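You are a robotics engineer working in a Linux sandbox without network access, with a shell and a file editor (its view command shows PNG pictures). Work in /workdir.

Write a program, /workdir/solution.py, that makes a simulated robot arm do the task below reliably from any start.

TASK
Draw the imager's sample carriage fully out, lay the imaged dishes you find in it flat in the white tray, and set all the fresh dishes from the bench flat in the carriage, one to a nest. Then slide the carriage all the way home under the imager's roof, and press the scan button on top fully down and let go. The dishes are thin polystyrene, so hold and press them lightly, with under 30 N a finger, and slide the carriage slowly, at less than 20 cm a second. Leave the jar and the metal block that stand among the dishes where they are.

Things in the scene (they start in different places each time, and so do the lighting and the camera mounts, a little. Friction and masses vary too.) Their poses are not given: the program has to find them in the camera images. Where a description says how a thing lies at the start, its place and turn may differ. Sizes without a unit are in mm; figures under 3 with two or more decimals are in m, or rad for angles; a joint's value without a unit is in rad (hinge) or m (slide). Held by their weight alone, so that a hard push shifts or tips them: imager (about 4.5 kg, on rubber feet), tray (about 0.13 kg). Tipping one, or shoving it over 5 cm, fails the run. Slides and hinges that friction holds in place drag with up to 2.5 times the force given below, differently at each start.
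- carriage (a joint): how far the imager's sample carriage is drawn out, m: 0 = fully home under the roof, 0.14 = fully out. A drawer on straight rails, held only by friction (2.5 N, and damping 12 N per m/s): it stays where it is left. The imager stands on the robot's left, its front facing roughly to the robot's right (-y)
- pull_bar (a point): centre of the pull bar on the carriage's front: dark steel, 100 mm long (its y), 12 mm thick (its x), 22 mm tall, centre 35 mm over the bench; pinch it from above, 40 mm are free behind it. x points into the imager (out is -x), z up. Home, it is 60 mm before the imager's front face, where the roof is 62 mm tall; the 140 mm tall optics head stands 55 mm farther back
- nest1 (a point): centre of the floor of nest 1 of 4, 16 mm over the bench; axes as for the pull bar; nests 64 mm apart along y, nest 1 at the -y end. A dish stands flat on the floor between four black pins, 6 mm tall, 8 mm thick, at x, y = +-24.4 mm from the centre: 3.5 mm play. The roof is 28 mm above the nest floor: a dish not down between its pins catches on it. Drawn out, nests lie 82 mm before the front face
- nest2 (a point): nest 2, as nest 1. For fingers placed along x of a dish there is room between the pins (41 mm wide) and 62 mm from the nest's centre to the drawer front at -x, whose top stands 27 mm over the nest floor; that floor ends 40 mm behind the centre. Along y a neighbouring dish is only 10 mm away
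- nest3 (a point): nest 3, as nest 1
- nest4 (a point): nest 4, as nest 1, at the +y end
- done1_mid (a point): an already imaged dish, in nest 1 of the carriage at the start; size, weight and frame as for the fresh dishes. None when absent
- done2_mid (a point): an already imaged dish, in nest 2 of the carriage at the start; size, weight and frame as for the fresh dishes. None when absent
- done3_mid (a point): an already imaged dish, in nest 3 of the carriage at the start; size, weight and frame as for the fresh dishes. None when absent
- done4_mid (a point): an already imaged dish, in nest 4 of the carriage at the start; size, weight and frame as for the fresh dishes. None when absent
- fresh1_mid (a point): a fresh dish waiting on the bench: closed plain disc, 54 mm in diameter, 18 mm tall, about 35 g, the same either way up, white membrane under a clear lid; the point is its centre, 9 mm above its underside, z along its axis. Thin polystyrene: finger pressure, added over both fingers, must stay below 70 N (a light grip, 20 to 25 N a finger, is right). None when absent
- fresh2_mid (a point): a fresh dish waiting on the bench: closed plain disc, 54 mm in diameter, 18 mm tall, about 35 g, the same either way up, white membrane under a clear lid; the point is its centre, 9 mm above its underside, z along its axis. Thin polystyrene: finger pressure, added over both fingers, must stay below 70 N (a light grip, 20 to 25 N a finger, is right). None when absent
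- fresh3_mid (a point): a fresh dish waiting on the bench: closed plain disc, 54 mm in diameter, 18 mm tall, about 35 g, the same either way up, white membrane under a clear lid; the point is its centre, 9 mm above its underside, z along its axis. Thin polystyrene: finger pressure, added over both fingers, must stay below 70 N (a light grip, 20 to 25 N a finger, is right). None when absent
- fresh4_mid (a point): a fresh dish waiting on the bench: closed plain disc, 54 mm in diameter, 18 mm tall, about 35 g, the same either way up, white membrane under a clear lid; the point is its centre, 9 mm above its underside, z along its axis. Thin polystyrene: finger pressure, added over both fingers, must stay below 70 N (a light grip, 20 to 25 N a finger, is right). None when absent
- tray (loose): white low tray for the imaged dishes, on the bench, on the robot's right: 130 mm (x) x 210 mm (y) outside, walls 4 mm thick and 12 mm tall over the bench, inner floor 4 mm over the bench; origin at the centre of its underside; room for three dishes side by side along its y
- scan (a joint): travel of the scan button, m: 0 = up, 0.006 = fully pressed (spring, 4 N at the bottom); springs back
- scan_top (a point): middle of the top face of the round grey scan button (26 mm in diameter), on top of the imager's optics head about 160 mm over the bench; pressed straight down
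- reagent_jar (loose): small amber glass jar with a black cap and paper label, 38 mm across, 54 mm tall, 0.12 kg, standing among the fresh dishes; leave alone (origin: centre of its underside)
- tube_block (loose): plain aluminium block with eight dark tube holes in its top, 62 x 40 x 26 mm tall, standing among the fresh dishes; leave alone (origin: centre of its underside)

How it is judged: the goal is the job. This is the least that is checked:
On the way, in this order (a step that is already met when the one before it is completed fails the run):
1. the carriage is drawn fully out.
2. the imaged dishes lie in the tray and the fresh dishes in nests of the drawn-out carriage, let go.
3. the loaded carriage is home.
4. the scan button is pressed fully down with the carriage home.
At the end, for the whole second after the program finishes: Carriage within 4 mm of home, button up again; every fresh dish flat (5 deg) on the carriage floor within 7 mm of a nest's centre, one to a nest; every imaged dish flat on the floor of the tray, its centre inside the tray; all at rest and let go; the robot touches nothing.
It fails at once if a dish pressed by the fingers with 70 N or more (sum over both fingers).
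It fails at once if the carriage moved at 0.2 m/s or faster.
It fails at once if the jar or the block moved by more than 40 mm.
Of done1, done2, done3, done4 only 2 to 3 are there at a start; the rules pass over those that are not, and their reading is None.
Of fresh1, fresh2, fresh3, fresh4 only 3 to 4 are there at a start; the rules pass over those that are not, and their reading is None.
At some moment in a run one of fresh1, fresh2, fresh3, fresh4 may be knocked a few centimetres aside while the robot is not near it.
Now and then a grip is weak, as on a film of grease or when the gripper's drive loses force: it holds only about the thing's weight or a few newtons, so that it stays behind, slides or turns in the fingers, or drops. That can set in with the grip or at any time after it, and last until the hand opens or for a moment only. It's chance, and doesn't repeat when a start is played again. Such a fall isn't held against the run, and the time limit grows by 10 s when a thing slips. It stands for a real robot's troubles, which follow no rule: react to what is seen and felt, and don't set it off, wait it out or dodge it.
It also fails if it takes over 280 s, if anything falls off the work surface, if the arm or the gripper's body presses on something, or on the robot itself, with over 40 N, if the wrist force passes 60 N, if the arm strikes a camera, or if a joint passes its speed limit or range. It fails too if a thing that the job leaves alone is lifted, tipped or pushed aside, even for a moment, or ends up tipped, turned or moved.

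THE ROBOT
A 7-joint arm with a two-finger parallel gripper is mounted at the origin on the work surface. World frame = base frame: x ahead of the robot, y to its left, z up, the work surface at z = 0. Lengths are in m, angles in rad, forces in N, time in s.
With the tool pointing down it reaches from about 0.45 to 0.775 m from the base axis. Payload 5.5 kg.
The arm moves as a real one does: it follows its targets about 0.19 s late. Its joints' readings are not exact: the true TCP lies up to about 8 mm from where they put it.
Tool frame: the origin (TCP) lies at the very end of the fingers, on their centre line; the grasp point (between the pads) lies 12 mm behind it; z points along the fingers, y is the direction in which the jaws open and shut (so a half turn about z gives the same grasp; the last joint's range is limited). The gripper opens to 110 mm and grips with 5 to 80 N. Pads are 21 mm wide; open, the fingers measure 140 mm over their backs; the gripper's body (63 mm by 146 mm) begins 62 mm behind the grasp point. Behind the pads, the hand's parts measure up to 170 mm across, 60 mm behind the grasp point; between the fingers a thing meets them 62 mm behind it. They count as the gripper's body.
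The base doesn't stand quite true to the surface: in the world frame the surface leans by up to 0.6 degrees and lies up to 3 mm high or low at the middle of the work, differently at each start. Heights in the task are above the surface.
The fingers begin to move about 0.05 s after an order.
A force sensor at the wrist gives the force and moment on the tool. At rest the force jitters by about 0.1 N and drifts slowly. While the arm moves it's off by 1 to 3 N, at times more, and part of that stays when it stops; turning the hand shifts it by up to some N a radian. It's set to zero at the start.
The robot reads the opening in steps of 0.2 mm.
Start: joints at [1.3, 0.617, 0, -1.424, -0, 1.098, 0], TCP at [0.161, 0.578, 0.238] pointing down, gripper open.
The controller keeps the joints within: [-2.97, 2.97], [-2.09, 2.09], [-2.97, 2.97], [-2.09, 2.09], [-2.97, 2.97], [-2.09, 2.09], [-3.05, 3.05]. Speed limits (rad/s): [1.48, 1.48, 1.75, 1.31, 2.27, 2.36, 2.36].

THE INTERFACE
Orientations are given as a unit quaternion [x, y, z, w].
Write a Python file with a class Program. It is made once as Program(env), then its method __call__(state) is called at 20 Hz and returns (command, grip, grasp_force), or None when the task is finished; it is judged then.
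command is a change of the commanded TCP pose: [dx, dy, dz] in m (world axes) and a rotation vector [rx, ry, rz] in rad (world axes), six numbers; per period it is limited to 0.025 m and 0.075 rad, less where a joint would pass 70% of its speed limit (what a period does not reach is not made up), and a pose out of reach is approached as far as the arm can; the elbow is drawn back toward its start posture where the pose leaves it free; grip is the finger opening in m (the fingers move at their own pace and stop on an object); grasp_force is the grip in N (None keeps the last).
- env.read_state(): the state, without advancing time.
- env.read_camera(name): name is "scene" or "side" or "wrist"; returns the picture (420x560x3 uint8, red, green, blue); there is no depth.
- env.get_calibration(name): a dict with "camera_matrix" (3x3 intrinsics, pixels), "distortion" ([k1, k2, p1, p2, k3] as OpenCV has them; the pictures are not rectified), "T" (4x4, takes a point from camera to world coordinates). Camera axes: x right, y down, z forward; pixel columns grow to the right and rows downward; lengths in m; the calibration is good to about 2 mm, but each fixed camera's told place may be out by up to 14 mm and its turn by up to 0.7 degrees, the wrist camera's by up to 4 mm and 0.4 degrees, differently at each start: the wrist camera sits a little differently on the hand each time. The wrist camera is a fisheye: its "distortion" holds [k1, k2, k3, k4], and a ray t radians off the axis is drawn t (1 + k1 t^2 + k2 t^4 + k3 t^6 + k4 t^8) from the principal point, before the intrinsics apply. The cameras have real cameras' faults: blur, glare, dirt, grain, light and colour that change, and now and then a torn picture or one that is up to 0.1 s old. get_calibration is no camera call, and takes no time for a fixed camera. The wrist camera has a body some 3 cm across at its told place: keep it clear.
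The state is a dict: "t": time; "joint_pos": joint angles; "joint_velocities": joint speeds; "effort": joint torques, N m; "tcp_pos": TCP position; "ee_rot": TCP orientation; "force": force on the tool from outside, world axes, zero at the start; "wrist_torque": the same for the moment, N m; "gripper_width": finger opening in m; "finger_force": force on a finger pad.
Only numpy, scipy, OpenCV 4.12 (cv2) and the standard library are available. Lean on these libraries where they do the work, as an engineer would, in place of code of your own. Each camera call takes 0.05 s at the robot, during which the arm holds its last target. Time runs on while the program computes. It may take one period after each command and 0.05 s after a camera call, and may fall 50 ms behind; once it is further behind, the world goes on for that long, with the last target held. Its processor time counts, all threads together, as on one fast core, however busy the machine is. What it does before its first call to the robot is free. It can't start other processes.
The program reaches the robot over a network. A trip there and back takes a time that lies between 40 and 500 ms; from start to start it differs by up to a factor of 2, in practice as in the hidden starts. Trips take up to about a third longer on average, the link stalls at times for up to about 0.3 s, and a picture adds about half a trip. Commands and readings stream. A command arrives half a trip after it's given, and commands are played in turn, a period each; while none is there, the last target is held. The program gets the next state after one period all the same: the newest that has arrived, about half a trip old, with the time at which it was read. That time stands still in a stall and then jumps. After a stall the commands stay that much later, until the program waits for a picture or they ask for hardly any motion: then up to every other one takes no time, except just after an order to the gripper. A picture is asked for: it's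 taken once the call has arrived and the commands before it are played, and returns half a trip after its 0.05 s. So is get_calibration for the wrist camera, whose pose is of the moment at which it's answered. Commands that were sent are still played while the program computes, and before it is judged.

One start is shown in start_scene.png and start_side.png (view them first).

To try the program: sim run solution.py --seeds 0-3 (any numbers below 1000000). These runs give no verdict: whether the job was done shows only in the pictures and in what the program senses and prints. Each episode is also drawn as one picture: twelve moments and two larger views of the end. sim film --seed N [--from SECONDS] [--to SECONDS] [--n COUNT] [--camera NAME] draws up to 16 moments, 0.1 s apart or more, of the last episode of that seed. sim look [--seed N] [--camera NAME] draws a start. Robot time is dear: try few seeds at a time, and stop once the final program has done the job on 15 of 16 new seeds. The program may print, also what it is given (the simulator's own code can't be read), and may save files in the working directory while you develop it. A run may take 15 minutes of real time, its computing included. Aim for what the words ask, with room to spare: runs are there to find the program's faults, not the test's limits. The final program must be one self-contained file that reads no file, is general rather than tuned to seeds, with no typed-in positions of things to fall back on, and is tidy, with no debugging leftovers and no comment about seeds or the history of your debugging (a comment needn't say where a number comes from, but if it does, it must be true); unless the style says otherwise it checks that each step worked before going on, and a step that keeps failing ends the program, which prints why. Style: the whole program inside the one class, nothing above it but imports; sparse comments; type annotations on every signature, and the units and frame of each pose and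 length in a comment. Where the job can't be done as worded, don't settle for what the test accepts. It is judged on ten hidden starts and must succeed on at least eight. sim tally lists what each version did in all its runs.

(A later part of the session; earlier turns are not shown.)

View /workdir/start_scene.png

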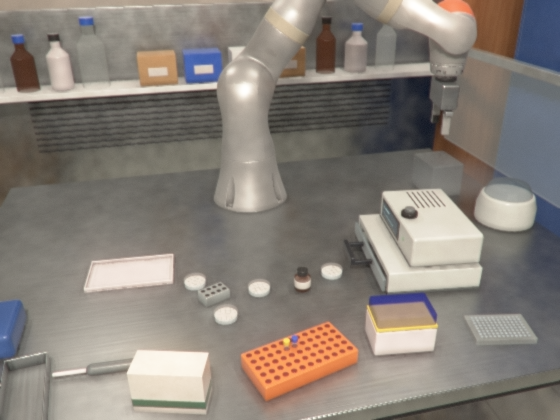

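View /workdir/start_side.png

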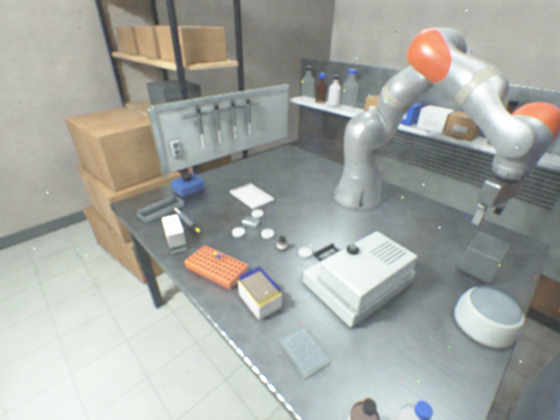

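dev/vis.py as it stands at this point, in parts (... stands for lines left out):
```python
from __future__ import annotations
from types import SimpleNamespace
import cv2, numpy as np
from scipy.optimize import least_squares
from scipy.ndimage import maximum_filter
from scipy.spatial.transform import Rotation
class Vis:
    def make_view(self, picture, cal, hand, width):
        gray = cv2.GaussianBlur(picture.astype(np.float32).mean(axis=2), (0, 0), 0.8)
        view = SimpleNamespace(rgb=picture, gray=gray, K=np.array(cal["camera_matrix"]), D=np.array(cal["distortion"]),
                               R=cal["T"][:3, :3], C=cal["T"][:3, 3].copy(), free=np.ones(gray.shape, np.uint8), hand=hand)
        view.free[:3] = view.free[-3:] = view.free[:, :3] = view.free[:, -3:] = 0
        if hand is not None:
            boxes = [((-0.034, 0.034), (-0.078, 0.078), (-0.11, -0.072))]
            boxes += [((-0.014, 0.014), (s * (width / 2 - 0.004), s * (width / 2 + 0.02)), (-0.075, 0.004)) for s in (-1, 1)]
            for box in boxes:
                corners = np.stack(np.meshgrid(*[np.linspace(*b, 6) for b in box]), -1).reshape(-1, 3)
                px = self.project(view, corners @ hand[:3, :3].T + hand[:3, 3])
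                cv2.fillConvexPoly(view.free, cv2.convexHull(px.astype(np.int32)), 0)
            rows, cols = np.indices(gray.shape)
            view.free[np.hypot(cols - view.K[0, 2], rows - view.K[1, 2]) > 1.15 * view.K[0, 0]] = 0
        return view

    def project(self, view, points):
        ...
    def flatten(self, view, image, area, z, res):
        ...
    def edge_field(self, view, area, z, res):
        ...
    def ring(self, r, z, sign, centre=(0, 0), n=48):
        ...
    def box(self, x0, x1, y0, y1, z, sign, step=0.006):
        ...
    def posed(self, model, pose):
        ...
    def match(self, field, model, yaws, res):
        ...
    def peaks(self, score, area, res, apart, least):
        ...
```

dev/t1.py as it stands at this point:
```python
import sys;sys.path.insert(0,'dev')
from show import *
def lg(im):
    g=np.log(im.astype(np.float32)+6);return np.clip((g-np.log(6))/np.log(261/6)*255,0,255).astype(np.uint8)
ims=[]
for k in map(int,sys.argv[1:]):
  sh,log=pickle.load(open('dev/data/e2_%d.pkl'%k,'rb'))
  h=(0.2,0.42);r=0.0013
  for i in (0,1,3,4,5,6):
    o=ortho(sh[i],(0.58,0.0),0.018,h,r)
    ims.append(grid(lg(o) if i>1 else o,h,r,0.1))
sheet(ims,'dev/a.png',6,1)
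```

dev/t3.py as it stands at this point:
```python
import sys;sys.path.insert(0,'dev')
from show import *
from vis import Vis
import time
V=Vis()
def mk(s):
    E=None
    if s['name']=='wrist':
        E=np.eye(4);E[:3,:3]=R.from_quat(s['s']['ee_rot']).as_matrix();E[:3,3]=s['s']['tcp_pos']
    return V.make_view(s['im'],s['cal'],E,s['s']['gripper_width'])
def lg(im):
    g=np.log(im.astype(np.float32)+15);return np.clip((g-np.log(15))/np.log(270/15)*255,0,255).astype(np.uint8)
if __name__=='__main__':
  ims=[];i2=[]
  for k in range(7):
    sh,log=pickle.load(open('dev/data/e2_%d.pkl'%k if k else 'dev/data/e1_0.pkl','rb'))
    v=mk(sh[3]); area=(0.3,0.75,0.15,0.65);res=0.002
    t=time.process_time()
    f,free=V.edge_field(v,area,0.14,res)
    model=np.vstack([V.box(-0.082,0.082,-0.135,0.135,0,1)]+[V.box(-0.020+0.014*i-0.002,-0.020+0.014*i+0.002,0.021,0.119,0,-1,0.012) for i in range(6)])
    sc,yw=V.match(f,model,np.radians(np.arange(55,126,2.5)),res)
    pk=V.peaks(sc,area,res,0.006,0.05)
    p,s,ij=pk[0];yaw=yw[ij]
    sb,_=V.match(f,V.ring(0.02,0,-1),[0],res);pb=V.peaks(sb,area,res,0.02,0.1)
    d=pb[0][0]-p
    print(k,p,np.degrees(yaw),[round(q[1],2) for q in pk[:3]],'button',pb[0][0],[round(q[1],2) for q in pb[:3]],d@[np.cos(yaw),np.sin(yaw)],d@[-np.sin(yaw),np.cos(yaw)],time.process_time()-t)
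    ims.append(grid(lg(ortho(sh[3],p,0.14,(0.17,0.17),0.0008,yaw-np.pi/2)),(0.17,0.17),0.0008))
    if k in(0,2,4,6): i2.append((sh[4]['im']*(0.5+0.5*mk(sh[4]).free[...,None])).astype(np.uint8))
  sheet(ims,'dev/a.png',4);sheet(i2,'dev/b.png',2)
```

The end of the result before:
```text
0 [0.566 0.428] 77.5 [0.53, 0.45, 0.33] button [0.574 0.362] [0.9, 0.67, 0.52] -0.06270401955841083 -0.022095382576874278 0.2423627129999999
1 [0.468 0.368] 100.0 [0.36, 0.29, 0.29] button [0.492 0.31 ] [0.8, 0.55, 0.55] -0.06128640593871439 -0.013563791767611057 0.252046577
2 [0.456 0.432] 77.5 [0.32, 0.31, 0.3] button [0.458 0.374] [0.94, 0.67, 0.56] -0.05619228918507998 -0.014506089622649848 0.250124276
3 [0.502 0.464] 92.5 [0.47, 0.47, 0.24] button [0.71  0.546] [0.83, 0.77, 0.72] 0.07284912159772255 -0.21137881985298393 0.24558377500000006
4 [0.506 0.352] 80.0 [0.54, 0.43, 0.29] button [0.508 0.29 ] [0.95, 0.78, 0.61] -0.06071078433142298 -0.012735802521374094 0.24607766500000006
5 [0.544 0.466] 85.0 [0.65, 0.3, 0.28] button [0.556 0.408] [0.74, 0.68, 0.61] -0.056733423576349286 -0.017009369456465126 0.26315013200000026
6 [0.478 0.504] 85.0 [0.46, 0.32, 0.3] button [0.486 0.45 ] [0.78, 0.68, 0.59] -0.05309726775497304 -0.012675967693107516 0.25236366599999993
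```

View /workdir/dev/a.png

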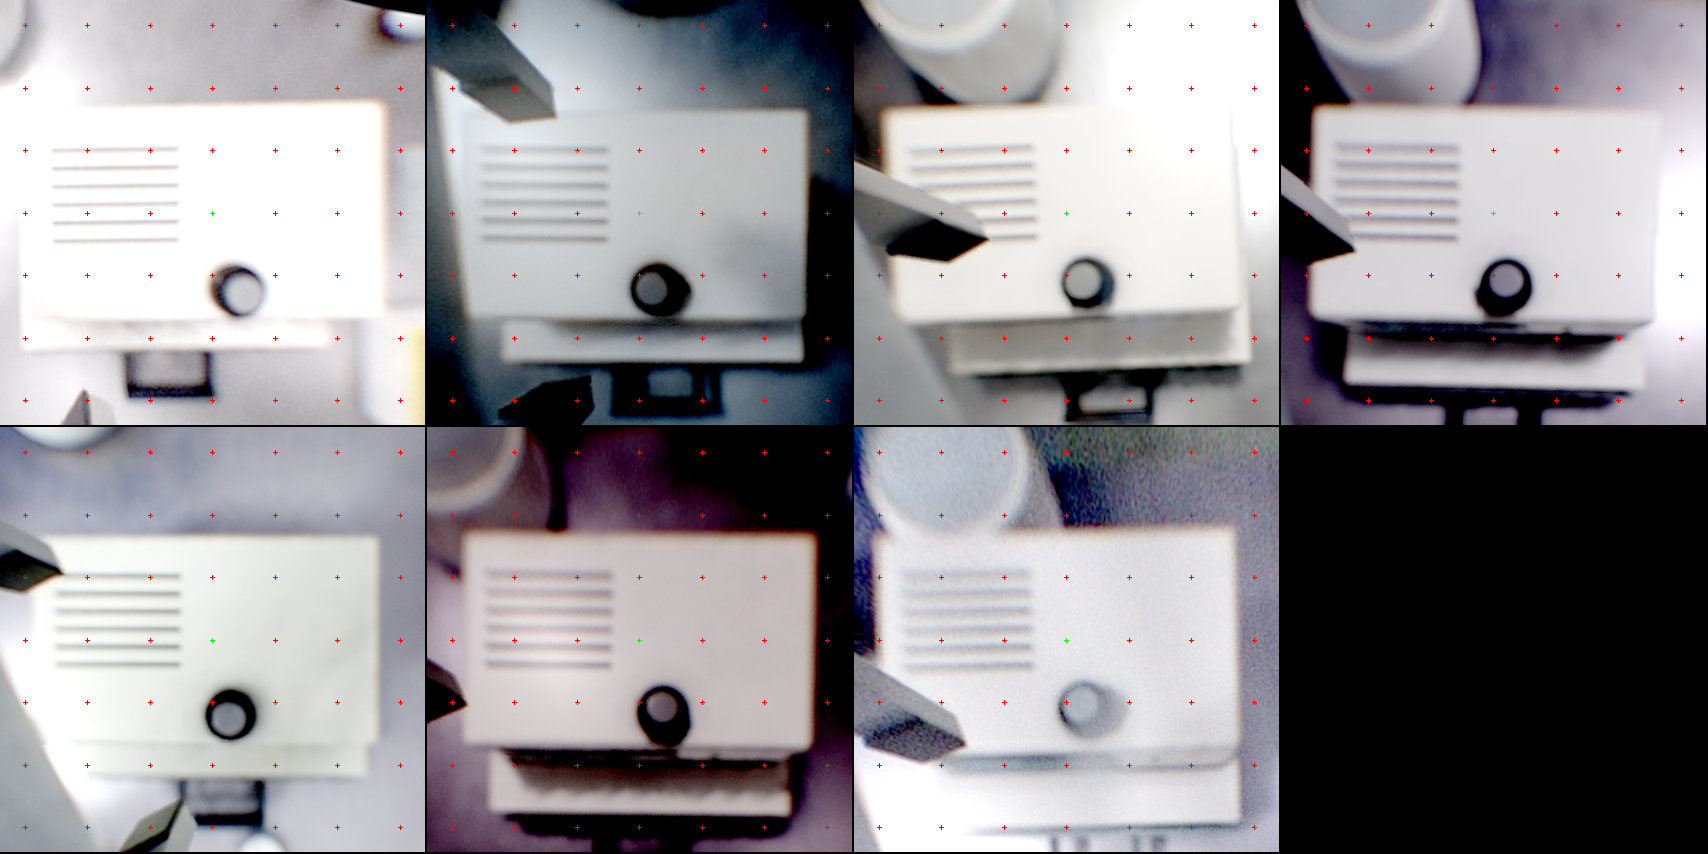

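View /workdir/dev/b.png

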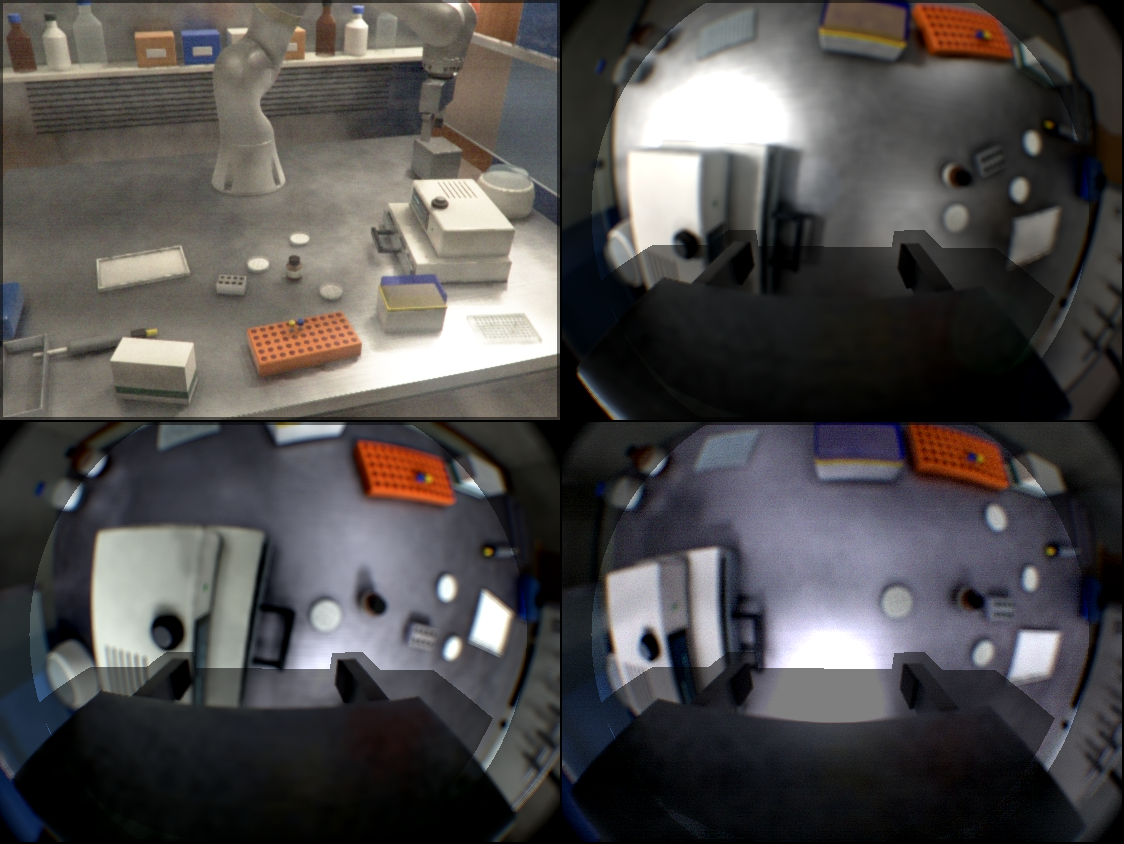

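```bash
cd /workdir; sed -i 's/((-0.034, 0.034), (-0.078, 0.078), (-0.11, -0.072))/((-0.024, 0.034), (-0.075, 0.075), (-0.11, -0.072))/' dev/vis.py; cat >> dev/vis.py <<'EOF'

    def trace(self, view, rim, reach):
        steps = np.linspace(-reach, reach, 25)
        normals = np.column_stack([rim[:, 3:5], np.zeros(len(rim))])
        px = self.project(view, rim[:, None, :3] + steps[None, :, None] * normals[:, None])
        seen = cv2.remap(view.free, px, None, cv2.INTER_NEAREST).min(axis=1) > 0
        slope = cv2.remap(view.slope, px, None, cv2.INTER_CUBIC)
        across = px[:, -1] - px[:, 0]
        tangents = normals[:, [1, 0, 2]] * (-0.001, 0.001, 0)
        along = self.project(view, rim[:, :3] + tangents) - px[:, 12]
        unit = along[:, ::-1] * (1, -1) / (np.linalg.norm(along, axis=1, keepdims=True) + 1e-9)
        scale = (unit * across).sum(axis=1) / (2 * reach)
        rise = (slope * (unit * np.sign(scale)[:, None])[:, None]).sum(axis=2)
        rise = np.where(rim[:, 5:] == 0, np.abs(rise), -rim[:, 5:] * rise)
        i, k = np.arange(len(rim)), rise.argmax(axis=1)
        j = np.clip(k, 1, 23)
        a, b, c = rise[i, j - 1], rise[i, j], rise[i, j + 1]
        shift = steps[j] + (steps[1] - steps[0]) * np.clip(0.5 * (a - c) / np.minimum(a - 2 * b + c, -1e-9), -1, 1)
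        found = seen & (k == j) & (b > 0.9 * np.linalg.norm(slope[i, j], axis=1)) & (b > view.grain)
        return shift, found * np.abs(scale) * b / (b + 2 * view.grain + 1e-9 + (b<=0)*1e3), seen

    def fit(self, views, shape, pose, slack, reaches):
        start = np.append(pose, 0.0); p = start.copy()
        for reach in reaches:
            rows, shifts, weights, seen = [], [], [], []
            for view in views:
                rim = shape(view, p[:4])
                rim[:, :2] += p[4] * rim[:, 3:5] * rim[:, 5:]
                s, w, ok = self.trace(view, rim, reach)
                ray, arm, n = rim[:, :3] - view.C, rim[:, :2] - p[:2], rim[:, 3:5]
                rows.append(np.column_stack([n, -(n * ray[:, :2]).sum(axis=1) / ray[:, 2], arm[:, 0] * n[:, 1] - arm[:, 1] * n[:, 0], rim[:, 5]]))
                shifts.append(s); weights.append(w); seen.append(ok)
            A, s, w, seen = np.vstack(rows), np.concatenate(shifts), np.concatenate(weights), np.concatenate(seen)
            sol = least_squares(lambda d: np.r_[w * (A @ (d * slack) - s), 0.3*((p - start) / slack + d)], np.zeros(5),
                                lambda d: np.vstack([w[:, None] * A * slack, 0.3*np.eye(5)]), loss="cauchy", f_scale=max(0.4, 150 * reach), max_nfev=15)
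            p = p + sol.x * slack
        good = (w > 0) & (np.abs(A @ (sol.x * slack) - s) < 0.0012)
        J = np.vstack([(w * good)[:, None] * A * slack, 0.3*np.eye(5)])
        sigma = np.sqrt(np.diag(np.linalg.inv(J.T @ J))) * slack
        return SimpleNamespace(pose=p[:4], grow=p[4], support=good.sum() / max(seen.sum(), 1), seen=seen.mean(), sigma=sigma, good=good, res=s-A @ (sol.x * slack),w=w)

    def dish_rim(self, view, pose):
        rim = self.posed(self.ring(0.027, 0.018, 1), pose)
        rim[:, 2] -= 0.018 * (((view.C - rim[:, :3])[:, :2] * rim[:, 3:5]).sum(axis=1) > 0)
        return rim
EOF
python3 - <<'EOF'
s=open('/workdir/dev/vis.py').read()
s=s.replace("        view.free[:3] =","""        view.slope = np.dstack(np.gradient(gray)[::-1])
        view.grain = 0.3 + 2.0 * float(np.median(np.abs(gray - cv2.GaussianBlur(gray, (0, 0), 1.5))[40:280]))
        view.free[:3] =""")
open('/workdir/dev/vis.py','w').write(s)
EOF
cat > dev/t4.py <<'EOF'
from t3 import *
ims=[]
for k in range(7):
    sh,log=pickle.load(open('dev/data/e2_%d.pkl'%k if k else 'dev/data/e1_0.pkl','rb'))
    ws=[mk(s) for s in sh if s['name']=='wrist'][2:5]
    area=(0.34,0.78,-0.45,0.2);res=0.002
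    t=time.process_time()
    best=0;maps=[]
    for v in ws:
        f,free=V.edge_field(v,area,0.014,res)
        sc,_=V.match(f,V.ring(0.028,0,1),[0],res); maps.append(sc)
    best=np.max(maps,0)
    print('seed',k,[round(v.grain,2) for v in ws])
    for p,s,ij in V.peaks(best,area,res,0.02,0.42):
        out=[]
        for v in ws:
            r=V.fit([v],V.dish_rim,np.r_[p,0,0],np.array([0.01,0.01,1e-6,1e-6,0.0005]),(0.008,0.004,0.003))
            out.append('%.1f %.1f g%.1f s%.2f v%.1f|'%(*(r.pose[:2]*1000),r.grow*1000,r.support,r.seen))
        print('  ',p,round(s,2),*out)
    print(time.process_time()-t)
    ims.append(np.clip(best*255,0,255).astype(np.uint8)[::-1])
sheet(ims,'dev/a.png',7)
EOF
python3 dev/t4.py
```

```text
seed 0 [1.72, 1.66, 1.54]
   [0.672 0.064] 0.9 669.7 61.8 g-2.2 s0.88 v1.0| 670.6 64.6 g-1.0 s1.00 v1.0| 669.8 66.3 g0.0 s0.46 v1.0|
   [ 0.516 -0.074] 0.89 515.4 -76.5 g-2.9 s0.54 v1.0| 516.0 -74.4 g-2.1 s0.81 v1.0| 513.4 -65.4 g-0.1 s0.25 v0.8|
   [ 0.594 -0.154] 0.64 596.0 -153.1 g-4.8 s0.31 v1.0| 592.9 -152.5 g-3.9 s0.38 v1.0| 591.8 -154.9 g0.0 s0.17 v1.0|
   [ 0.406 -0.258] 0.51 408.5 -264.6 g0.0 s0.12 v1.0| 406.0 -258.0 g0.0 s0.00 v0.5| 406.0 -258.0 g0.0 s0.00 v0.5|
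   [ 0.582 -0.068] 0.5 579.9 -72.9 g0.5 s0.35 v1.0| 577.7 -70.9 g0.1 s0.12 v1.0| 573.0 -65.9 g0.0 s0.12 v1.0|
   [ 0.494 -0.248] 0.48 486.5 -265.0 g-0.0 s0.15 v1.0| 494.0 -248.0 g0.0 s0.00 v1.0| 494.0 -248.0 g0.0 s0.00 v1.0|
   [ 0.508 -0.418] 0.45 500.6 -417.1 g-0.1 s0.21 v1.0| 500.9 -420.2 g-0.1 s0.19 v1.0| 508.0 -418.0 g0.0 s0.00 v0.9|
   [0.726 0.032] 0.45 727.3 26.7 g-4.3 s0.21 v1.0| 724.0 30.3 g1.1 s0.17 v1.0| 725.6 26.7 g3.3 s0.23 v1.0|
   [0.634 0.004] 0.42 635.5 0.5 g2.3 s0.23 v1.0| 630.6 4.5 g0.0 s0.08 v1.0| 622.0 14.7 g1.2 s0.25 v1.0|
   [ 0.422 -0.418] 0.42 432.7 -417.9 g-0.1 s0.23 v1.0| 421.1 -426.0 g0.1 s0.25 v1.0| 422.0 -418.0 g0.0 s0.00 v0.0|
0.14937013700000001
seed 1 [0.71, 0.64, 0.67]
   [ 0.704 -0.084] 0.98 705.7 -87.9 g-4.5 s0.73 v1.0| 707.1 -86.9 g-3.3 s0.71 v1.0| 705.9 -84.9 g-3.5 s0.69 v1.0|
   [ 0.436 -0.096] 0.98 437.3 -94.5 g-1.4 s0.54 v1.0| 434.3 -100.6 g-3.3 s0.69 v0.6| 436.0 -96.4 g-6.2 s0.31 v1.0|
   [ 0.462 -0.018] 0.98 460.8 -18.0 g-4.1 s0.48 v1.0| 462.4 -18.8 g-4.1 s0.88 v1.0| 455.6 -13.8 g-0.3 s0.26 v0.7|
   [ 0.542 -0.062] 0.98 541.6 -63.5 g-4.8 s0.62 v1.0| 543.2 -61.8 g-2.6 s0.90 v1.0| 544.9 -61.3 g-4.9 s0.77 v1.0|
   [0.41  0.164] 0.63 415.1 164.4 g-5.5 s0.19 v1.0| 410.0 164.0 g0.0 s0.00 v0.0| 410.0 164.0 g0.0 s0.00 v1.0|
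   [ 0.49  -0.196] 0.63 487.3 -197.2 g-0.1 s0.21 v1.0| 487.3 -196.6 g2.0 s0.25 v1.0| 491.0 -190.8 g-0.4 s0.17 v1.0|
   [ 0.606 -0.056] 0.61 604.0 -58.9 g-0.6 s0.27 v1.0| 602.0 -58.2 g-0.9 s0.31 v1.0| 599.7 -66.7 g-3.6 s0.15 v1.0|
   [ 0.54 -0.35] 0.6 539.9 -345.9 g-0.3 s0.25 v1.0| 541.4 -350.1 g0.0 s0.17 v1.0| 535.8 -354.0 g-0.1 s0.17 v1.0|
   [ 0.57  -0.166] 0.57 568.3 -175.4 g0.0 s0.12 v1.0| 569.8 -167.1 g-5.0 s0.29 v1.0| 570.0 -165.4 g-5.6 s0.25 v1.0|
   [ 0.418 -0.212] 0.54 417.2 -210.0 g-0.0 s0.02 v1.0| 416.9 -212.6 g0.0 s0.03 v0.7| 417.3 -218.7 g-0.2 s0.10 v1.0|
   [ 0.46  -0.374] 0.54 463.5 -364.9 g-0.0 s0.17 v1.0| 459.6 -369.3 g-0.0 s0.10 v1.0| 464.0 -375.0 g0.3 s0.18 v0.9|
   [0.502 0.198] 0.46 499.4 205.0 g0.2 s0.15 v1.0| 512.2 191.5 g0.0 s0.08 v1.0| 506.0 191.9 g0.0 s0.06 v1.0|
   [ 0.592 -0.102] 0.44 588.6 -115.2 g-0.0 s0.06 v1.0| 590.4 -102.8 g-0.4 s0.29 v1.0| 598.5 -96.2 g0.8 s0.19 v1.0|
   [ 0.644 -0.048] 0.43 644.1 -47.2 g0.1 s0.10 v1.0| 649.2 -53.3 g-0.6 s0.12 v1.0| 639.8 -60.0 g0.1 s0.15 v1.0|
   [ 0.572 -0.244] 0.43 572.0 -244.0 g0.0 s0.00 v1.0| 575.7 -236.8 g0.0 s0.19 v1.0| 573.9 -244.7 g3.5 s0.27 v1.0|
   [ 0.632 -0.17 ] 0.43 632.0 -170.0 g0.0 s0.00 v1.0| 635.5 -169.7 g-0.4 s0.23 v1.0| 634.5 -173.2 g0.1 s0.15 v1.0|
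   [ 0.572 -0.212] 0.42 572.0 -212.0 g0.0 s0.00 v1.0| 567.3 -216.2 g0.1 s0.27 v1.0| 566.7 -214.9 g-0.0 s0.08 v1.0|
   [0.75  0.128] 0.42 747.4 131.5 g-0.0 s0.15 v1.0| 749.1 128.4 g-0.2 s0.19 v1.0| 743.2 117.2 g-0.0 s0.17 v1.0|
0.25560991700000013
seed 2 [1.01, 1.03, 1.02]
   [ 0.632 -0.262] 0.96 631.4 -264.7 g-4.4 s0.56 v1.0| 632.3 -263.9 g-4.1 s0.83 v1.0| 632.0 -264.1 g-2.6 s0.88 v1.0|
   [ 0.522 -0.226] 0.95 519.5 -226.4 g-3.9 s0.73 v1.0| 521.1 -227.0 g-4.1 s0.69 v1.0| 522.4 -227.1 g-2.5 s0.94 v1.0|
   [ 0.458 -0.05 ] 0.87 457.2 -51.2 g-5.3 s0.73 v1.0| 459.4 -49.5 g-3.8 s0.77 v1.0| 457.8 -50.6 g-4.3 s0.74 v0.7|
   [ 0.46  -0.416] 0.58 452.1 -409.7 g-0.2 s0.21 v1.0| 457.0 -411.4 g-0.0 s0.12 v1.0| 462.6 -415.5 g0.1 s0.12 v1.0|
   [ 0.568 -0.11 ] 0.57 565.8 -110.6 g-4.9 s0.29 v1.0| 570.7 -110.6 g-4.7 s0.33 v1.0| 566.2 -109.8 g1.3 s0.12 v1.0|
   [ 0.438 -0.252] 0.52 438.0 -252.0 g0.0 s0.00 v1.0| 438.0 -252.0 g0.0 s0.00 v1.0| 436.7 -258.2 g0.0 s0.15 v1.0|
   [ 0.376 -0.422] 0.46 371.5 -425.6 g0.0 s0.12 v1.0| 375.5 -418.5 g0.0 s0.19 v1.0| 377.4 -423.6 g0.0 s0.25 v0.4|
   [ 0.744 -0.068] 0.45 742.0 -68.2 g-2.5 s0.29 v1.0| 737.6 -77.1 g0.0 s0.10 v1.0| 744.0 -68.0 g0.0 s0.00 v1.0|
   [0.76 0.09] 0.44 772.5 89.2 g4.7 s0.33 v1.0| 760.0 90.0 g0.0 s0.00 v1.0| 770.4 80.5 g-0.0 s0.10 v1.0|
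0.13901490399999994
seed 3 [0.92, 0.92, 0.93]
   [0.636 0.048] 0.96 635.7 48.3 g-3.7 s0.81 v1.0| 634.2 46.9 g-4.0 s0.98 v1.0| 639.6 41.3 g-0.0 s0.06 v1.0|
   [ 0.532 -0.014] 0.96 531.1 -15.5 g-3.9 s0.77 v1.0| 532.2 -16.1 g-2.3 s1.00 v1.0| 530.8 -15.5 g-5.5 s0.73 v1.0|
   [ 0.554 -0.122] 0.96 554.0 -125.4 g-4.9 s0.69 v1.0| 554.5 -124.8 g-3.0 s0.94 v1.0| 554.2 -125.9 g-3.2 s0.94 v1.0|
   [ 0.478 -0.17 ] 0.57 476.7 -171.8 g-5.2 s0.35 v1.0| 477.6 -170.0 g-6.4 s0.42 v1.0| 477.3 -161.8 g-6.1 s0.27 v1.0|
   [0.758 0.018] 0.56 763.9 15.4 g-4.7 s0.33 v1.0| 765.8 10.8 g-1.3 s0.10 v1.0| 758.2 18.4 g4.4 s0.27 v1.0|
   [ 0.426 -0.296] 0.54 429.4 -298.8 g-0.0 s0.12 v1.0| 430.4 -293.4 g0.0 s0.12 v1.0| 430.0 -300.2 g-0.0 s0.20 v0.6|
   [ 0.51  -0.302] 0.51 508.3 -300.5 g-0.0 s0.08 v1.0| 508.5 -314.7 g0.0 s0.12 v1.0| 507.5 -315.7 g0.0 s0.15 v1.0|
   [ 0.764 -0.03 ] 0.49 771.4 -28.2 g-1.2 s0.21 v1.0| 769.5 -29.3 g-1.7 s0.21 v1.0| 752.3 -29.4 g-0.0 s0.15 v1.0|
   [ 0.712 -0.316] 0.45 716.0 -310.6 g-0.0 s0.15 v1.0| 716.5 -311.3 g-0.1 s0.15 v1.0| 706.8 -319.7 g0.0 s0.10 v1.0|
   [0.718 0.084] 0.44 707.7 79.6 g0.1 s0.23 v1.0| 718.0 84.0 g0.0 s0.00 v1.0| 712.8 71.2 g0.0 s0.06 v1.0|
   [ 0.774 -0.132] 0.44 778.8 -129.5 g-2.9 s0.17 v1.0| 777.5 -136.4 g2.4 s0.19 v1.0| 783.1 -129.1 g-2.7 s0.23 v1.0|
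   [0.538 0.098] 0.42 538.0 98.0 g0.0 s0.00 v1.0| 538.4 96.2 g-0.3 s0.19 v1.0| 533.8 97.8 g-3.0 s0.19 v1.0|
0.1859634819999998
seed 4 [1.19, 1.14, 1.15]
   [0.5   0.086] 0.98 501.4 88.9 g-3.6 s0.69 v1.0| 501.1 89.5 g-3.1 s0.77 v1.0| 500.3 90.3 g-4.1 s0.60 v1.0|
   [ 0.568 -0.178] 0.96 567.0 -180.1 g-4.6 s0.46 v1.0| 566.7 -180.1 g-4.8 s0.60 v1.0| 567.2 -179.8 g-2.2 s1.00 v1.0|
   [ 0.436 -0.226] 0.96 437.0 -226.0 g-1.7 s0.52 v1.0| 437.6 -224.8 g-1.6 s0.52 v1.0| 434.5 -229.4 g-4.2 s0.33 v1.0|
   [0.482 0.184] 0.53 479.2 183.7 g-1.0 s0.40 v1.0| 482.0 184.0 g0.0 s0.00 v1.0| 482.0 184.0 g0.0 s0.00 v1.0|
   [ 0.47  -0.318] 0.53 476.1 -319.2 g-0.0 s0.04 v1.0| 469.0 -327.1 g0.0 s0.08 v1.0| 470.0 -318.0 g0.0 s0.00 v0.8|
   [ 0.556 -0.334] 0.53 549.5 -338.9 g0.0 s0.10 v1.0| 552.5 -333.9 g0.0 s0.10 v1.0| 551.5 -333.5 g0.0 s0.10 v1.0|
   [ 0.466 -0.11 ] 0.51 465.4 -113.0 g-3.1 s0.27 v1.0| 460.2 -111.3 g-1.9 s0.34 v0.7| 466.4 -115.5 g-0.6 s0.17 v1.0|
   [0.56  0.122] 0.49 554.1 125.7 g2.7 s0.21 v1.0| 554.0 123.8 g0.6 s0.21 v1.0| 562.3 117.6 g0.3 s0.27 v1.0|
   [0.454 0.188] 0.46 451.9 188.3 g-1.5 s0.31 v1.0| 454.0 188.0 g0.0 s0.00 v0.7| 454.0 188.0 g0.0 s0.00 v1.0|
   [0.56  0.064] 0.46 556.7 66.7 g-0.0 s0.21 v1.0| 556.6 59.5 g0.2 s0.31 v1.0| 561.1 56.4 g-0.1 s0.17 v1.0|
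   [ 0.756 -0.014] 0.45 757.8 -11.0 g-0.4 s0.27 v1.0| 758.4 -7.5 g0.1 s0.17 v1.0| 758.4 -13.6 g0.1 s0.23 v1.0|
   [0.402 0.148] 0.43 402.0 148.0 g0.0 s0.00 v1.0| 402.0 148.0 g0.0 s0.00 v0.3| 393.3 146.7 g0.1 s0.17 v1.0|
   [ 0.75  -0.048] 0.42 756.9 -50.1 g-0.0 s0.10 v1.0| 744.0 -56.5 g-0.0 s0.06 v1.0| 745.2 -42.4 g0.0 s0.06 v1.0|
0.20330098900000015
seed 5 [0.77, 0.64, 0.63]
   [ 0.64  -0.044] 0.99 640.7 -45.6 g-5.0 s0.73 v1.0| 639.6 -45.4 g-2.7 s0.94 v1.0| 641.8 -45.9 g-5.1 s0.60 v1.0|
   [0.7   0.022] 0.98 702.6 20.3 g-3.6 s0.60 v1.0| 702.7 20.5 g-3.3 s0.85 v1.0| 704.3 21.4 g-5.7 s0.52 v1.0|
   [0.422 0.048] 0.84 414.1 46.6 g-0.0 s1.00 v0.2| 421.1 48.1 g-5.0 s0.81 v1.0| 422.0 48.0 g0.0 s0.00 v0.6|
   [ 0.712 -0.04 ] 0.62 712.0 -40.0 g0.0 s0.00 v1.0| 712.8 -41.1 g1.3 s0.38 v1.0| 707.3 -60.3 g0.0 s0.06 v1.0|
   [ 0.516 -0.15 ] 0.57 519.6 -150.0 g0.0 s0.15 v1.0| 532.9 -144.4 g0.2 s0.06 v1.0| 518.0 -160.2 g0.7 s0.19 v1.0|
   [ 0.544 -0.332] 0.52 548.1 -315.9 g-0.1 s0.21 v1.0| 545.2 -329.1 g0.3 s0.12 v1.0| 548.3 -329.4 g-0.2 s0.23 v1.0|
   [ 0.586 -0.076] 0.5 583.8 -76.5 g0.2 s0.10 v1.0| 586.7 -75.3 g1.0 s0.15 v1.0| 585.0 -71.6 g0.0 s0.21 v1.0|
   [ 0.468 -0.3  ] 0.5 476.7 -293.7 g-0.1 s0.17 v1.0| 468.3 -308.3 g-0.2 s0.23 v1.0| 465.9 -294.1 g0.1 s0.12 v0.9|
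   [ 0.344 -0.248] 0.5 338.2 -257.2 g-3.0 s0.48 v1.0| 344.0 -248.0 g0.0 s0.00 v0.2| 344.0 -248.0 g0.0 s0.00 v0.0|
   [0.474 0.016] 0.49 474.8 14.9 g-2.0 s0.35 v1.0| 468.1 14.7 g-9.1 s0.27 v1.0| 477.7 16.5 g-0.0 s0.06 v1.0|
   [ 0.588 -0.194] 0.44 584.3 -187.0 g0.2 s0.27 v1.0| 585.9 -187.1 g-0.0 s0.17 v1.0| 587.8 -193.5 g0.2 s0.17 v1.0|
   [ 0.508 -0.092] 0.43 506.1 -105.6 g0.0 s0.06 v1.0| 511.2 -93.2 g-1.2 s0.25 v1.0| 516.3 -95.8 g-0.1 s0.17 v1.0|
   [ 0.768 -0.112] 0.42 763.6 -120.6 g-0.1 s0.08 v1.0| 768.4 -118.9 g0.1 s0.19 v1.0| 764.8 -104.9 g0.2 s0.23 v1.0|
0.2203956549999999
seed 6 [2.28, 2.38, 2.34]
   [0.524 0.078] 0.95 524.5 73.3 g-3.6 s0.71 v1.0| 525.0 76.0 g-2.6 s0.71 v1.0| 523.9 76.1 g-0.8 s0.44 v1.0|
   [ 0.71  -0.138] 0.95 709.1 -143.7 g-4.5 s0.50 v1.0| 711.8 -139.7 g-2.8 s0.73 v1.0| 710.9 -135.2 g-2.4 s0.77 v1.0|
   [ 0.598 -0.252] 0.94 596.5 -248.2 g-1.4 s0.35 v1.0| 599.3 -253.4 g-3.7 s0.40 v1.0| 598.4 -250.0 g-2.3 s0.88 v1.0|
   [ 0.428 -0.126] 0.93 429.6 -126.6 g-3.7 s0.35 v1.0| 423.0 -129.2 g-0.0 s1.00 v0.2| 423.0 -119.5 g-0.3 s0.29 v1.0|
   [0.75 0.17] 0.55 748.8 177.9 g0.3 s0.19 v1.0| 746.2 178.1 g0.0 s0.15 v1.0| 747.1 168.0 g0.0 s0.15 v1.0|
   [ 0.454 -0.254] 0.52 450.1 -269.0 g0.1 s0.10 v1.0| 448.8 -259.9 g0.0 s0.17 v1.0| 447.8 -255.3 g-0.2 s0.15 v1.0|
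   [ 0.522 -0.142] 0.48 520.6 -139.7 g-4.8 s0.23 v1.0| 523.0 -146.4 g-3.8 s0.25 v1.0| 522.5 -141.8 g-3.6 s0.31 v1.0|
   [0.756 0.104] 0.47 749.4 102.4 g0.2 s0.10 v1.0| 746.4 110.6 g-0.2 s0.21 v1.0| 755.8 112.9 g0.0 s0.06 v1.0|
   [ 0.45  -0.422] 0.47 448.1 -412.1 g0.1 s0.25 v1.0| 447.5 -420.1 g0.2 s0.19 v1.0| 446.7 -423.4 g0.1 s0.17 v1.0|
   [ 0.568 -0.092] 0.46 575.7 -91.4 g0.0 s0.12 v1.0| 567.6 -94.0 g0.1 s0.23 v1.0| 574.0 -94.8 g-0.0 s0.15 v1.0|
   [ 0.38  -0.252] 0.43 380.8 -249.1 g0.0 s0.12 v1.0| 380.0 -252.0 g0.0 s0.00 v0.6| 373.8 -255.2 g-0.0 s0.04 v0.5|
   [ 0.486 -0.086] 0.43 489.5 -92.1 g0.2 s0.21 v1.0| 486.0 -90.2 g1.9 s0.15 v1.0| 485.3 -91.4 g1.0 s0.17 v1.0|
0.19585706400000014
```

```bash
cd /workdir; cat > dev/t5.py <<'EOF'
from t3 import *
ims=[];zoom=[]
for k in range(7):
    sh,log=pickle.load(open('dev/data/e2_%d.pkl'%k if k else 'dev/data/e1_0.pkl','rb'))
    ws=[mk(s) for s in sh if s['name']=='wrist'][2:5]
    area=(0.34,0.78,-0.45,0.2);res=0.002
    print('seed',k)
    for v in (mk(sh[0]),mk(sh[1])):
        f,free=V.edge_field(v,area,0.014,res)
        sc,_=V.match(f,V.ring(0.025,0,1),[0],res)
        print('  ',[(*(p*1000).astype(int).tolist(),round(s,2)) for p,s,ij in V.peaks(sc,area,res,0.02,0.3)[:7]])
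    ws=[mk(s) for s in sh if s['name']=='wrist'][2:5]
    t=time.process_time()
    # block
    model=np.vstack([V.ring(0.005,0,-1,(x,y),8) for x in (-0.0218,-0.0073,0.0073,0.0218) for y in (-0.009,0.009)])
    a2=(0.38,0.76,-0.32,0.16);r2=0.0015
    for v in ws[1:]+[mk(sh[0])]:
        f,_=V.edge_field(v,a2,0.026,r2)
        sc,yw=V.match(f,model,np.radians(np.arange(0,180,12)),r2)
        pk=V.peaks(sc,a2,r2,0.03,0.05)
        print('   block',[(*(p*1000).astype(int).tolist(),round(s,2),round(np.degrees(yw[ij]))) for p,s,ij in pk[:3]])
        if v is ws[1]: zoom.append(grid(lg(ortho([s for s in sh if s['name']=='wrist'][3],pk[0][0],0.026,(0.05,0.05),0.0004,yw[pk[0][2]])),(0.05,0.05),0.0004,0.01))
    print(time.process_time()-t)
    tot=0
    for v in ws+[mk(sh[0])]:
        f,_=V.edge_field(v,area,0.05,res)
        sc,yw=V.match(f,V.ring(0.014,0,-1),[0],res)
        pk=V.peaks(sc,area,res,0.03,0.05)
        print('   jar',[(*(p*1000).astype(int).tolist(),round(s,2)) for p,s,ij in pk[:3]])
        if v.hand is not None: tot=tot+cv2.dilate(sc,np.ones((3,3)))
    pk=V.peaks(tot/3,area,res,0.03,0.05);print('   JAR',[(*(p*1000).astype(int).tolist(),round(s,2)) for p,s,ij in pk[:3]])
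    zoom.append(grid(lg(ortho([s for s in sh if s['name']=='wrist'][3],pk[0][0],0.054,(0.05,0.05),0.0004)),(0.05,0.05),0.0004,0.01))
    v=ws[-1];a3=(0.33,0.72,-0.55,-0.1)
    f,_=V.edge_field(v,a3,0.012,res)
    sc,yw=V.match(f,V.box(-0.063,0.063,-0.103,0.103,0,1),np.radians(np.arange(-40,41,3)),res)
    pk=V.peaks(sc,a3,res,0.01,0.05);print('   tray',[(*(p*1000).astype(int).tolist(),round(s,2),round(np.degrees(yw[ij]))) for p,s,ij in pk[:3]])
    ims.append(grid(lg(ortho([s for s in sh if s['name']=='wrist'][4],pk[0][0],0.012,(0.1,0.13),0.0006,yw[pk[0][2]])),(0.1,0.13),0.0006,0.05))
sheet(zoom,'dev/a.png',6);sheet(ims,'dev/b.png',4)
EOF
python3 dev/t5.py
```

View /workdir/dev/a.png

View /workdir/dev/b.png

```text
seed 0
   [(488, -60, 0.93), (384, 76, 0.9), (640, 80, 0.88), (490, -424, 0.56), (472, -254, 0.53), (750, -382, 0.52), (548, -32, 0.49)]
   [(422, 64, 0.94), (520, -62, 0.94), (670, 76, 0.94), (576, 12, 0.73), (598, -122, 0.71), (504, -238, 0.52), (520, -406, 0.5)]
   block [(591, -155, 0.74, 72), (539, -279, 0.24, 96), (654, 47, 0.23, 156)]
   block [(591, -150, 0.7, 72), (515, -272, 0.35, 96), (584, -17, 0.24, 84)]
   block [(561, -140, 0.78, 72), (752, 51, 0.32, 96), (521, 19, 0.3, 144)]
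0.527799583
   jar [(580, 2, 0.95), (714, -324, 0.73), (752, -84, 0.65)]
   jar [(576, 0, 0.94), (710, -338, 0.89), (750, 114, 0.7)]
   jar [(582, -14, 0.91), (708, -356, 0.89), (746, 82, 0.67)]
   jar [(740, -350, 0.85), (558, 12, 0.83), (626, -12, 0.8)]
   JAR [(578, -2, 0.9), (710, -334, 0.58), (750, -12, 0.58)]
   tray [(458, -360, 0.53, 5), (594, -360, 0.45, 5), (590, -302, 0.43, 5)]
seed 1
   [(454, -99, 0.81), (560, -64, 0.77), (480, -22, 0.65), (576, -356, 0.54), (700, -342, 0.51), (744, -35, 0.49), (530, -212, 0.45)]
   [(464, -14, 0.92), (708, -78, 0.92), (438, -94, 0.89), (542, -62, 0.87), (550, -348, 0.5), (572, -148, 0.49), (752, -342, 0.48)]
   block [(570, -168, 0.8, 96), (501, 151, 0.28, 12), (500, -173, 0.27, 12)]
   block [(570, -167, 0.86, 96), (414, -221, 0.32, 12), (504, -195, 0.31, 12)]
   block [(591, -167, 0.78, 96), (468, -203, 0.3, 12), (579, 4, 0.28, 156)]
0.5641882069999999
   jar [(526, 163, 0.69), (560, -94, 0.66), (580, 2, 0.62)]
   jar [(580, 4, 0.65), (522, 127, 0.65), (536, -165, 0.61)]
   jar [(582, 6, 0.65), (492, -60, 0.61), (730, -45, 0.6)]
   jar [(684, -24, 0.82), (614, -4, 0.81), (578, -51, 0.72)]
   JAR [(580, 4, 0.64), (582, 4, 0.64), (482, -68, 0.49)]
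   tray [(484, -300, 0.7, 14), (574, -320, 0.4, 8), (510, -292, 0.37, 17)]
seed 2
   [(648, -244, 0.95), (538, -210, 0.95), (470, -37, 0.95), (540, -14, 0.67), (590, -107, 0.61), (460, -238, 0.51), (744, -232, 0.5)]
   [(560, -186, 0.91), (496, -18, 0.91), (668, -220, 0.91), (478, -206, 0.52), (510, -372, 0.5), (602, -86, 0.5), (396, -222, 0.49)]
   block [(573, -114, 0.76, 120), (441, -224, 0.22, 12), (480, -243, 0.21, 96)]
   block [(575, -115, 0.74, 120), (539, -34, 0.31, 96), (443, -249, 0.3, 12)]
   block [(581, -99, 0.74, 120), (456, -222, 0.36, 12), (686, 113, 0.34, 168)]
0.583412086
   jar [(538, -30, 0.94), (762, 37, 0.7), (744, 0, 0.65)]
   jar [(540, -33, 0.96), (740, -12, 0.72), (672, -332, 0.69)]
   jar [(676, -348, 0.87), (542, -45, 0.78), (762, 18, 0.66)]
   jar [(752, -336, 0.91), (560, -22, 0.82), (630, -37, 0.8)]
   JAR [(540, -35, 0.86), (538, -35, 0.86), (748, -32, 0.61)]
   tray [(406, -354, 0.55, 8), (442, -348, 0.34, 8), (538, -308, 0.33, 11)]
seed 3
   [(648, 47, 0.96), (574, -124, 0.96), (552, -18, 0.95), (594, 104, 0.78), (730, 37, 0.6), (710, -374, 0.59), (748, -124, 0.55)]
   [(636, 62, 0.96), (534, -2, 0.95), (556, -109, 0.94), (584, 116, 0.89), (696, -394, 0.56), (430, -288, 0.51), (516, -292, 0.51)]
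   block [(482, -174, 0.79, 96), (581, 99, 0.37, 72), (738, 26, 0.33, 0)]
   block [(483, -174, 0.81, 96), (519, -294, 0.4, 168), (719, -15, 0.29, 96)]
   block [(501, -173, 0.71, 96), (746, 16, 0.45, 96), (749, -18, 0.45, 96)]
0.5698934680000001
   jar [(754, -62, 0.78), (584, 102, 0.75), (702, 41, 0.74)]
   jar [(582, 96, 0.83), (706, 22, 0.71), (736, 98, 0.7)]
   jar [(572, 41, 0.91), (584, 98, 0.76), (758, 66, 0.71)]
   jar [(764, -332, 0.81), (614, 88, 0.79), (678, 70, 0.73)]
   JAR [(584, 100, 0.78), (582, 100, 0.78), (718, -126, 0.66)]
   tray [(460, -392, 0.72, -7), (458, -406, 0.7, -7), (614, -436, 0.53, 8)]
seed 4
   [(468, 96, 0.86), (734, -386, 0.48), (724, -39, 0.44), (458, -328, 0.43), (528, -342, 0.43), (690, -320, 0.43), (522, 55, 0.41)]
   [(574, -172, 0.9), (444, -222, 0.88), (534, 143, 0.54), (700, -406, 0.5), (568, -328, 0.49), (486, -312, 0.47), (370, 167, 0.47)]
   block [(470, -99, 0.67, 84), (734, 10, 0.35, 12), (536, 11, 0.29, 0)]
   block [(467, -112, 0.78, 84), (485, -303, 0.28, 168), (753, -15, 0.27, 108)]
   block [(729, 10, 0.46, 96), (735, -155, 0.45, 96), (728, -26, 0.45, 12)]
0.5877140389999997
   jar [(530, 16, 0.92), (508, 153, 0.73), (688, -320, 0.72)]
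   jar [(526, 14, 0.96), (678, -334, 0.8), (702, -24, 0.75)]
   jar [(526, 10, 0.9), (674, -350, 0.85), (508, -115, 0.76)]
   jar [(506, 16, 0.88), (578, 2, 0.85), (712, -352, 0.79)]
   JAR [(528, 14, 0.92), (702, -28, 0.6), (684, -328, 0.57)]
   tray [(498, -414, 0.84, -13), (506, -382, 0.4, -13), (512, -354, 0.35, -13)]
seed 5
   [(636, -45, 0.96), (696, 22, 0.93), (414, 45, 0.93), (560, 10, 0.59), (352, -270, 0.58), (738, -109, 0.53), (548, -92, 0.53)]
   [(426, 60, 0.68), (574, 18, 0.63), (364, -238, 0.59), (642, -32, 0.56), (558, -57, 0.56), (566, -326, 0.46), (474, -308, 0.45)]
   block [(564, -77, 0.79, 108), (510, -141, 0.28, 72), (737, 28, 0.22, 84)]
   block [(566, -78, 0.74, 108), (512, -152, 0.34, 168), (612, -180, 0.31, 72)]
   block [(558, -78, 0.69, 108), (735, -93, 0.35, 84), (740, -42, 0.33, 84)]
0.5892126860000007
   jar [(728, 39, 0.64), (584, 55, 0.6), (554, -88, 0.6)]
   jar [(732, 41, 0.69), (578, 12, 0.58), (714, -103, 0.57)]
   jar [(576, -130, 0.8), (578, 2, 0.71), (582, -41, 0.69)]
   jar [(580, 4, 0.84), (652, -20, 0.83), (656, -300, 0.66)]
   JAR [(734, 37, 0.55), (574, 12, 0.55), (550, -80, 0.46)]
   tray [(530, -242, 0.51, -19), (526, -258, 0.47, -16), (516, -292, 0.42, -16)]
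seed 6
   [(512, -148, 0.5), (558, -94, 0.49), (740, -88, 0.46), (766, -362, 0.46), (458, -74, 0.45), (466, -416, 0.45), (722, -318, 0.43)]
   [(708, -111, 0.91), (600, -224, 0.87), (432, -101, 0.87), (524, 96, 0.82), (518, -105, 0.56), (464, -224, 0.47), (738, 20, 0.47)]
   block [(524, -150, 0.77, 96), (434, -209, 0.24, 0), (551, -55, 0.24, 168)]
   block [(524, -147, 0.73, 96), (537, -59, 0.28, 60), (476, -263, 0.25, 84)]
   block [(527, -144, 0.5, 96), (731, 110, 0.29, 0), (519, -51, 0.29, 156)]
0.5365157859999998
   jar [(540, -55, 0.86), (690, -324, 0.74), (544, -8, 0.7)]
   jar [(538, -57, 0.95), (680, -336, 0.84), (742, 16, 0.77)]
   jar [(538, -51, 0.94), (678, -352, 0.87), (754, -161, 0.79)]
   jar [(554, -55, 0.86), (744, -350, 0.85), (622, -68, 0.83)]
   JAR [(538, -55, 0.91), (540, -55, 0.91), (750, -111, 0.62)]
   tray [(412, -346, 0.52, -1), (552, -292, 0.41, -1), (552, -330, 0.4, -1)]
```

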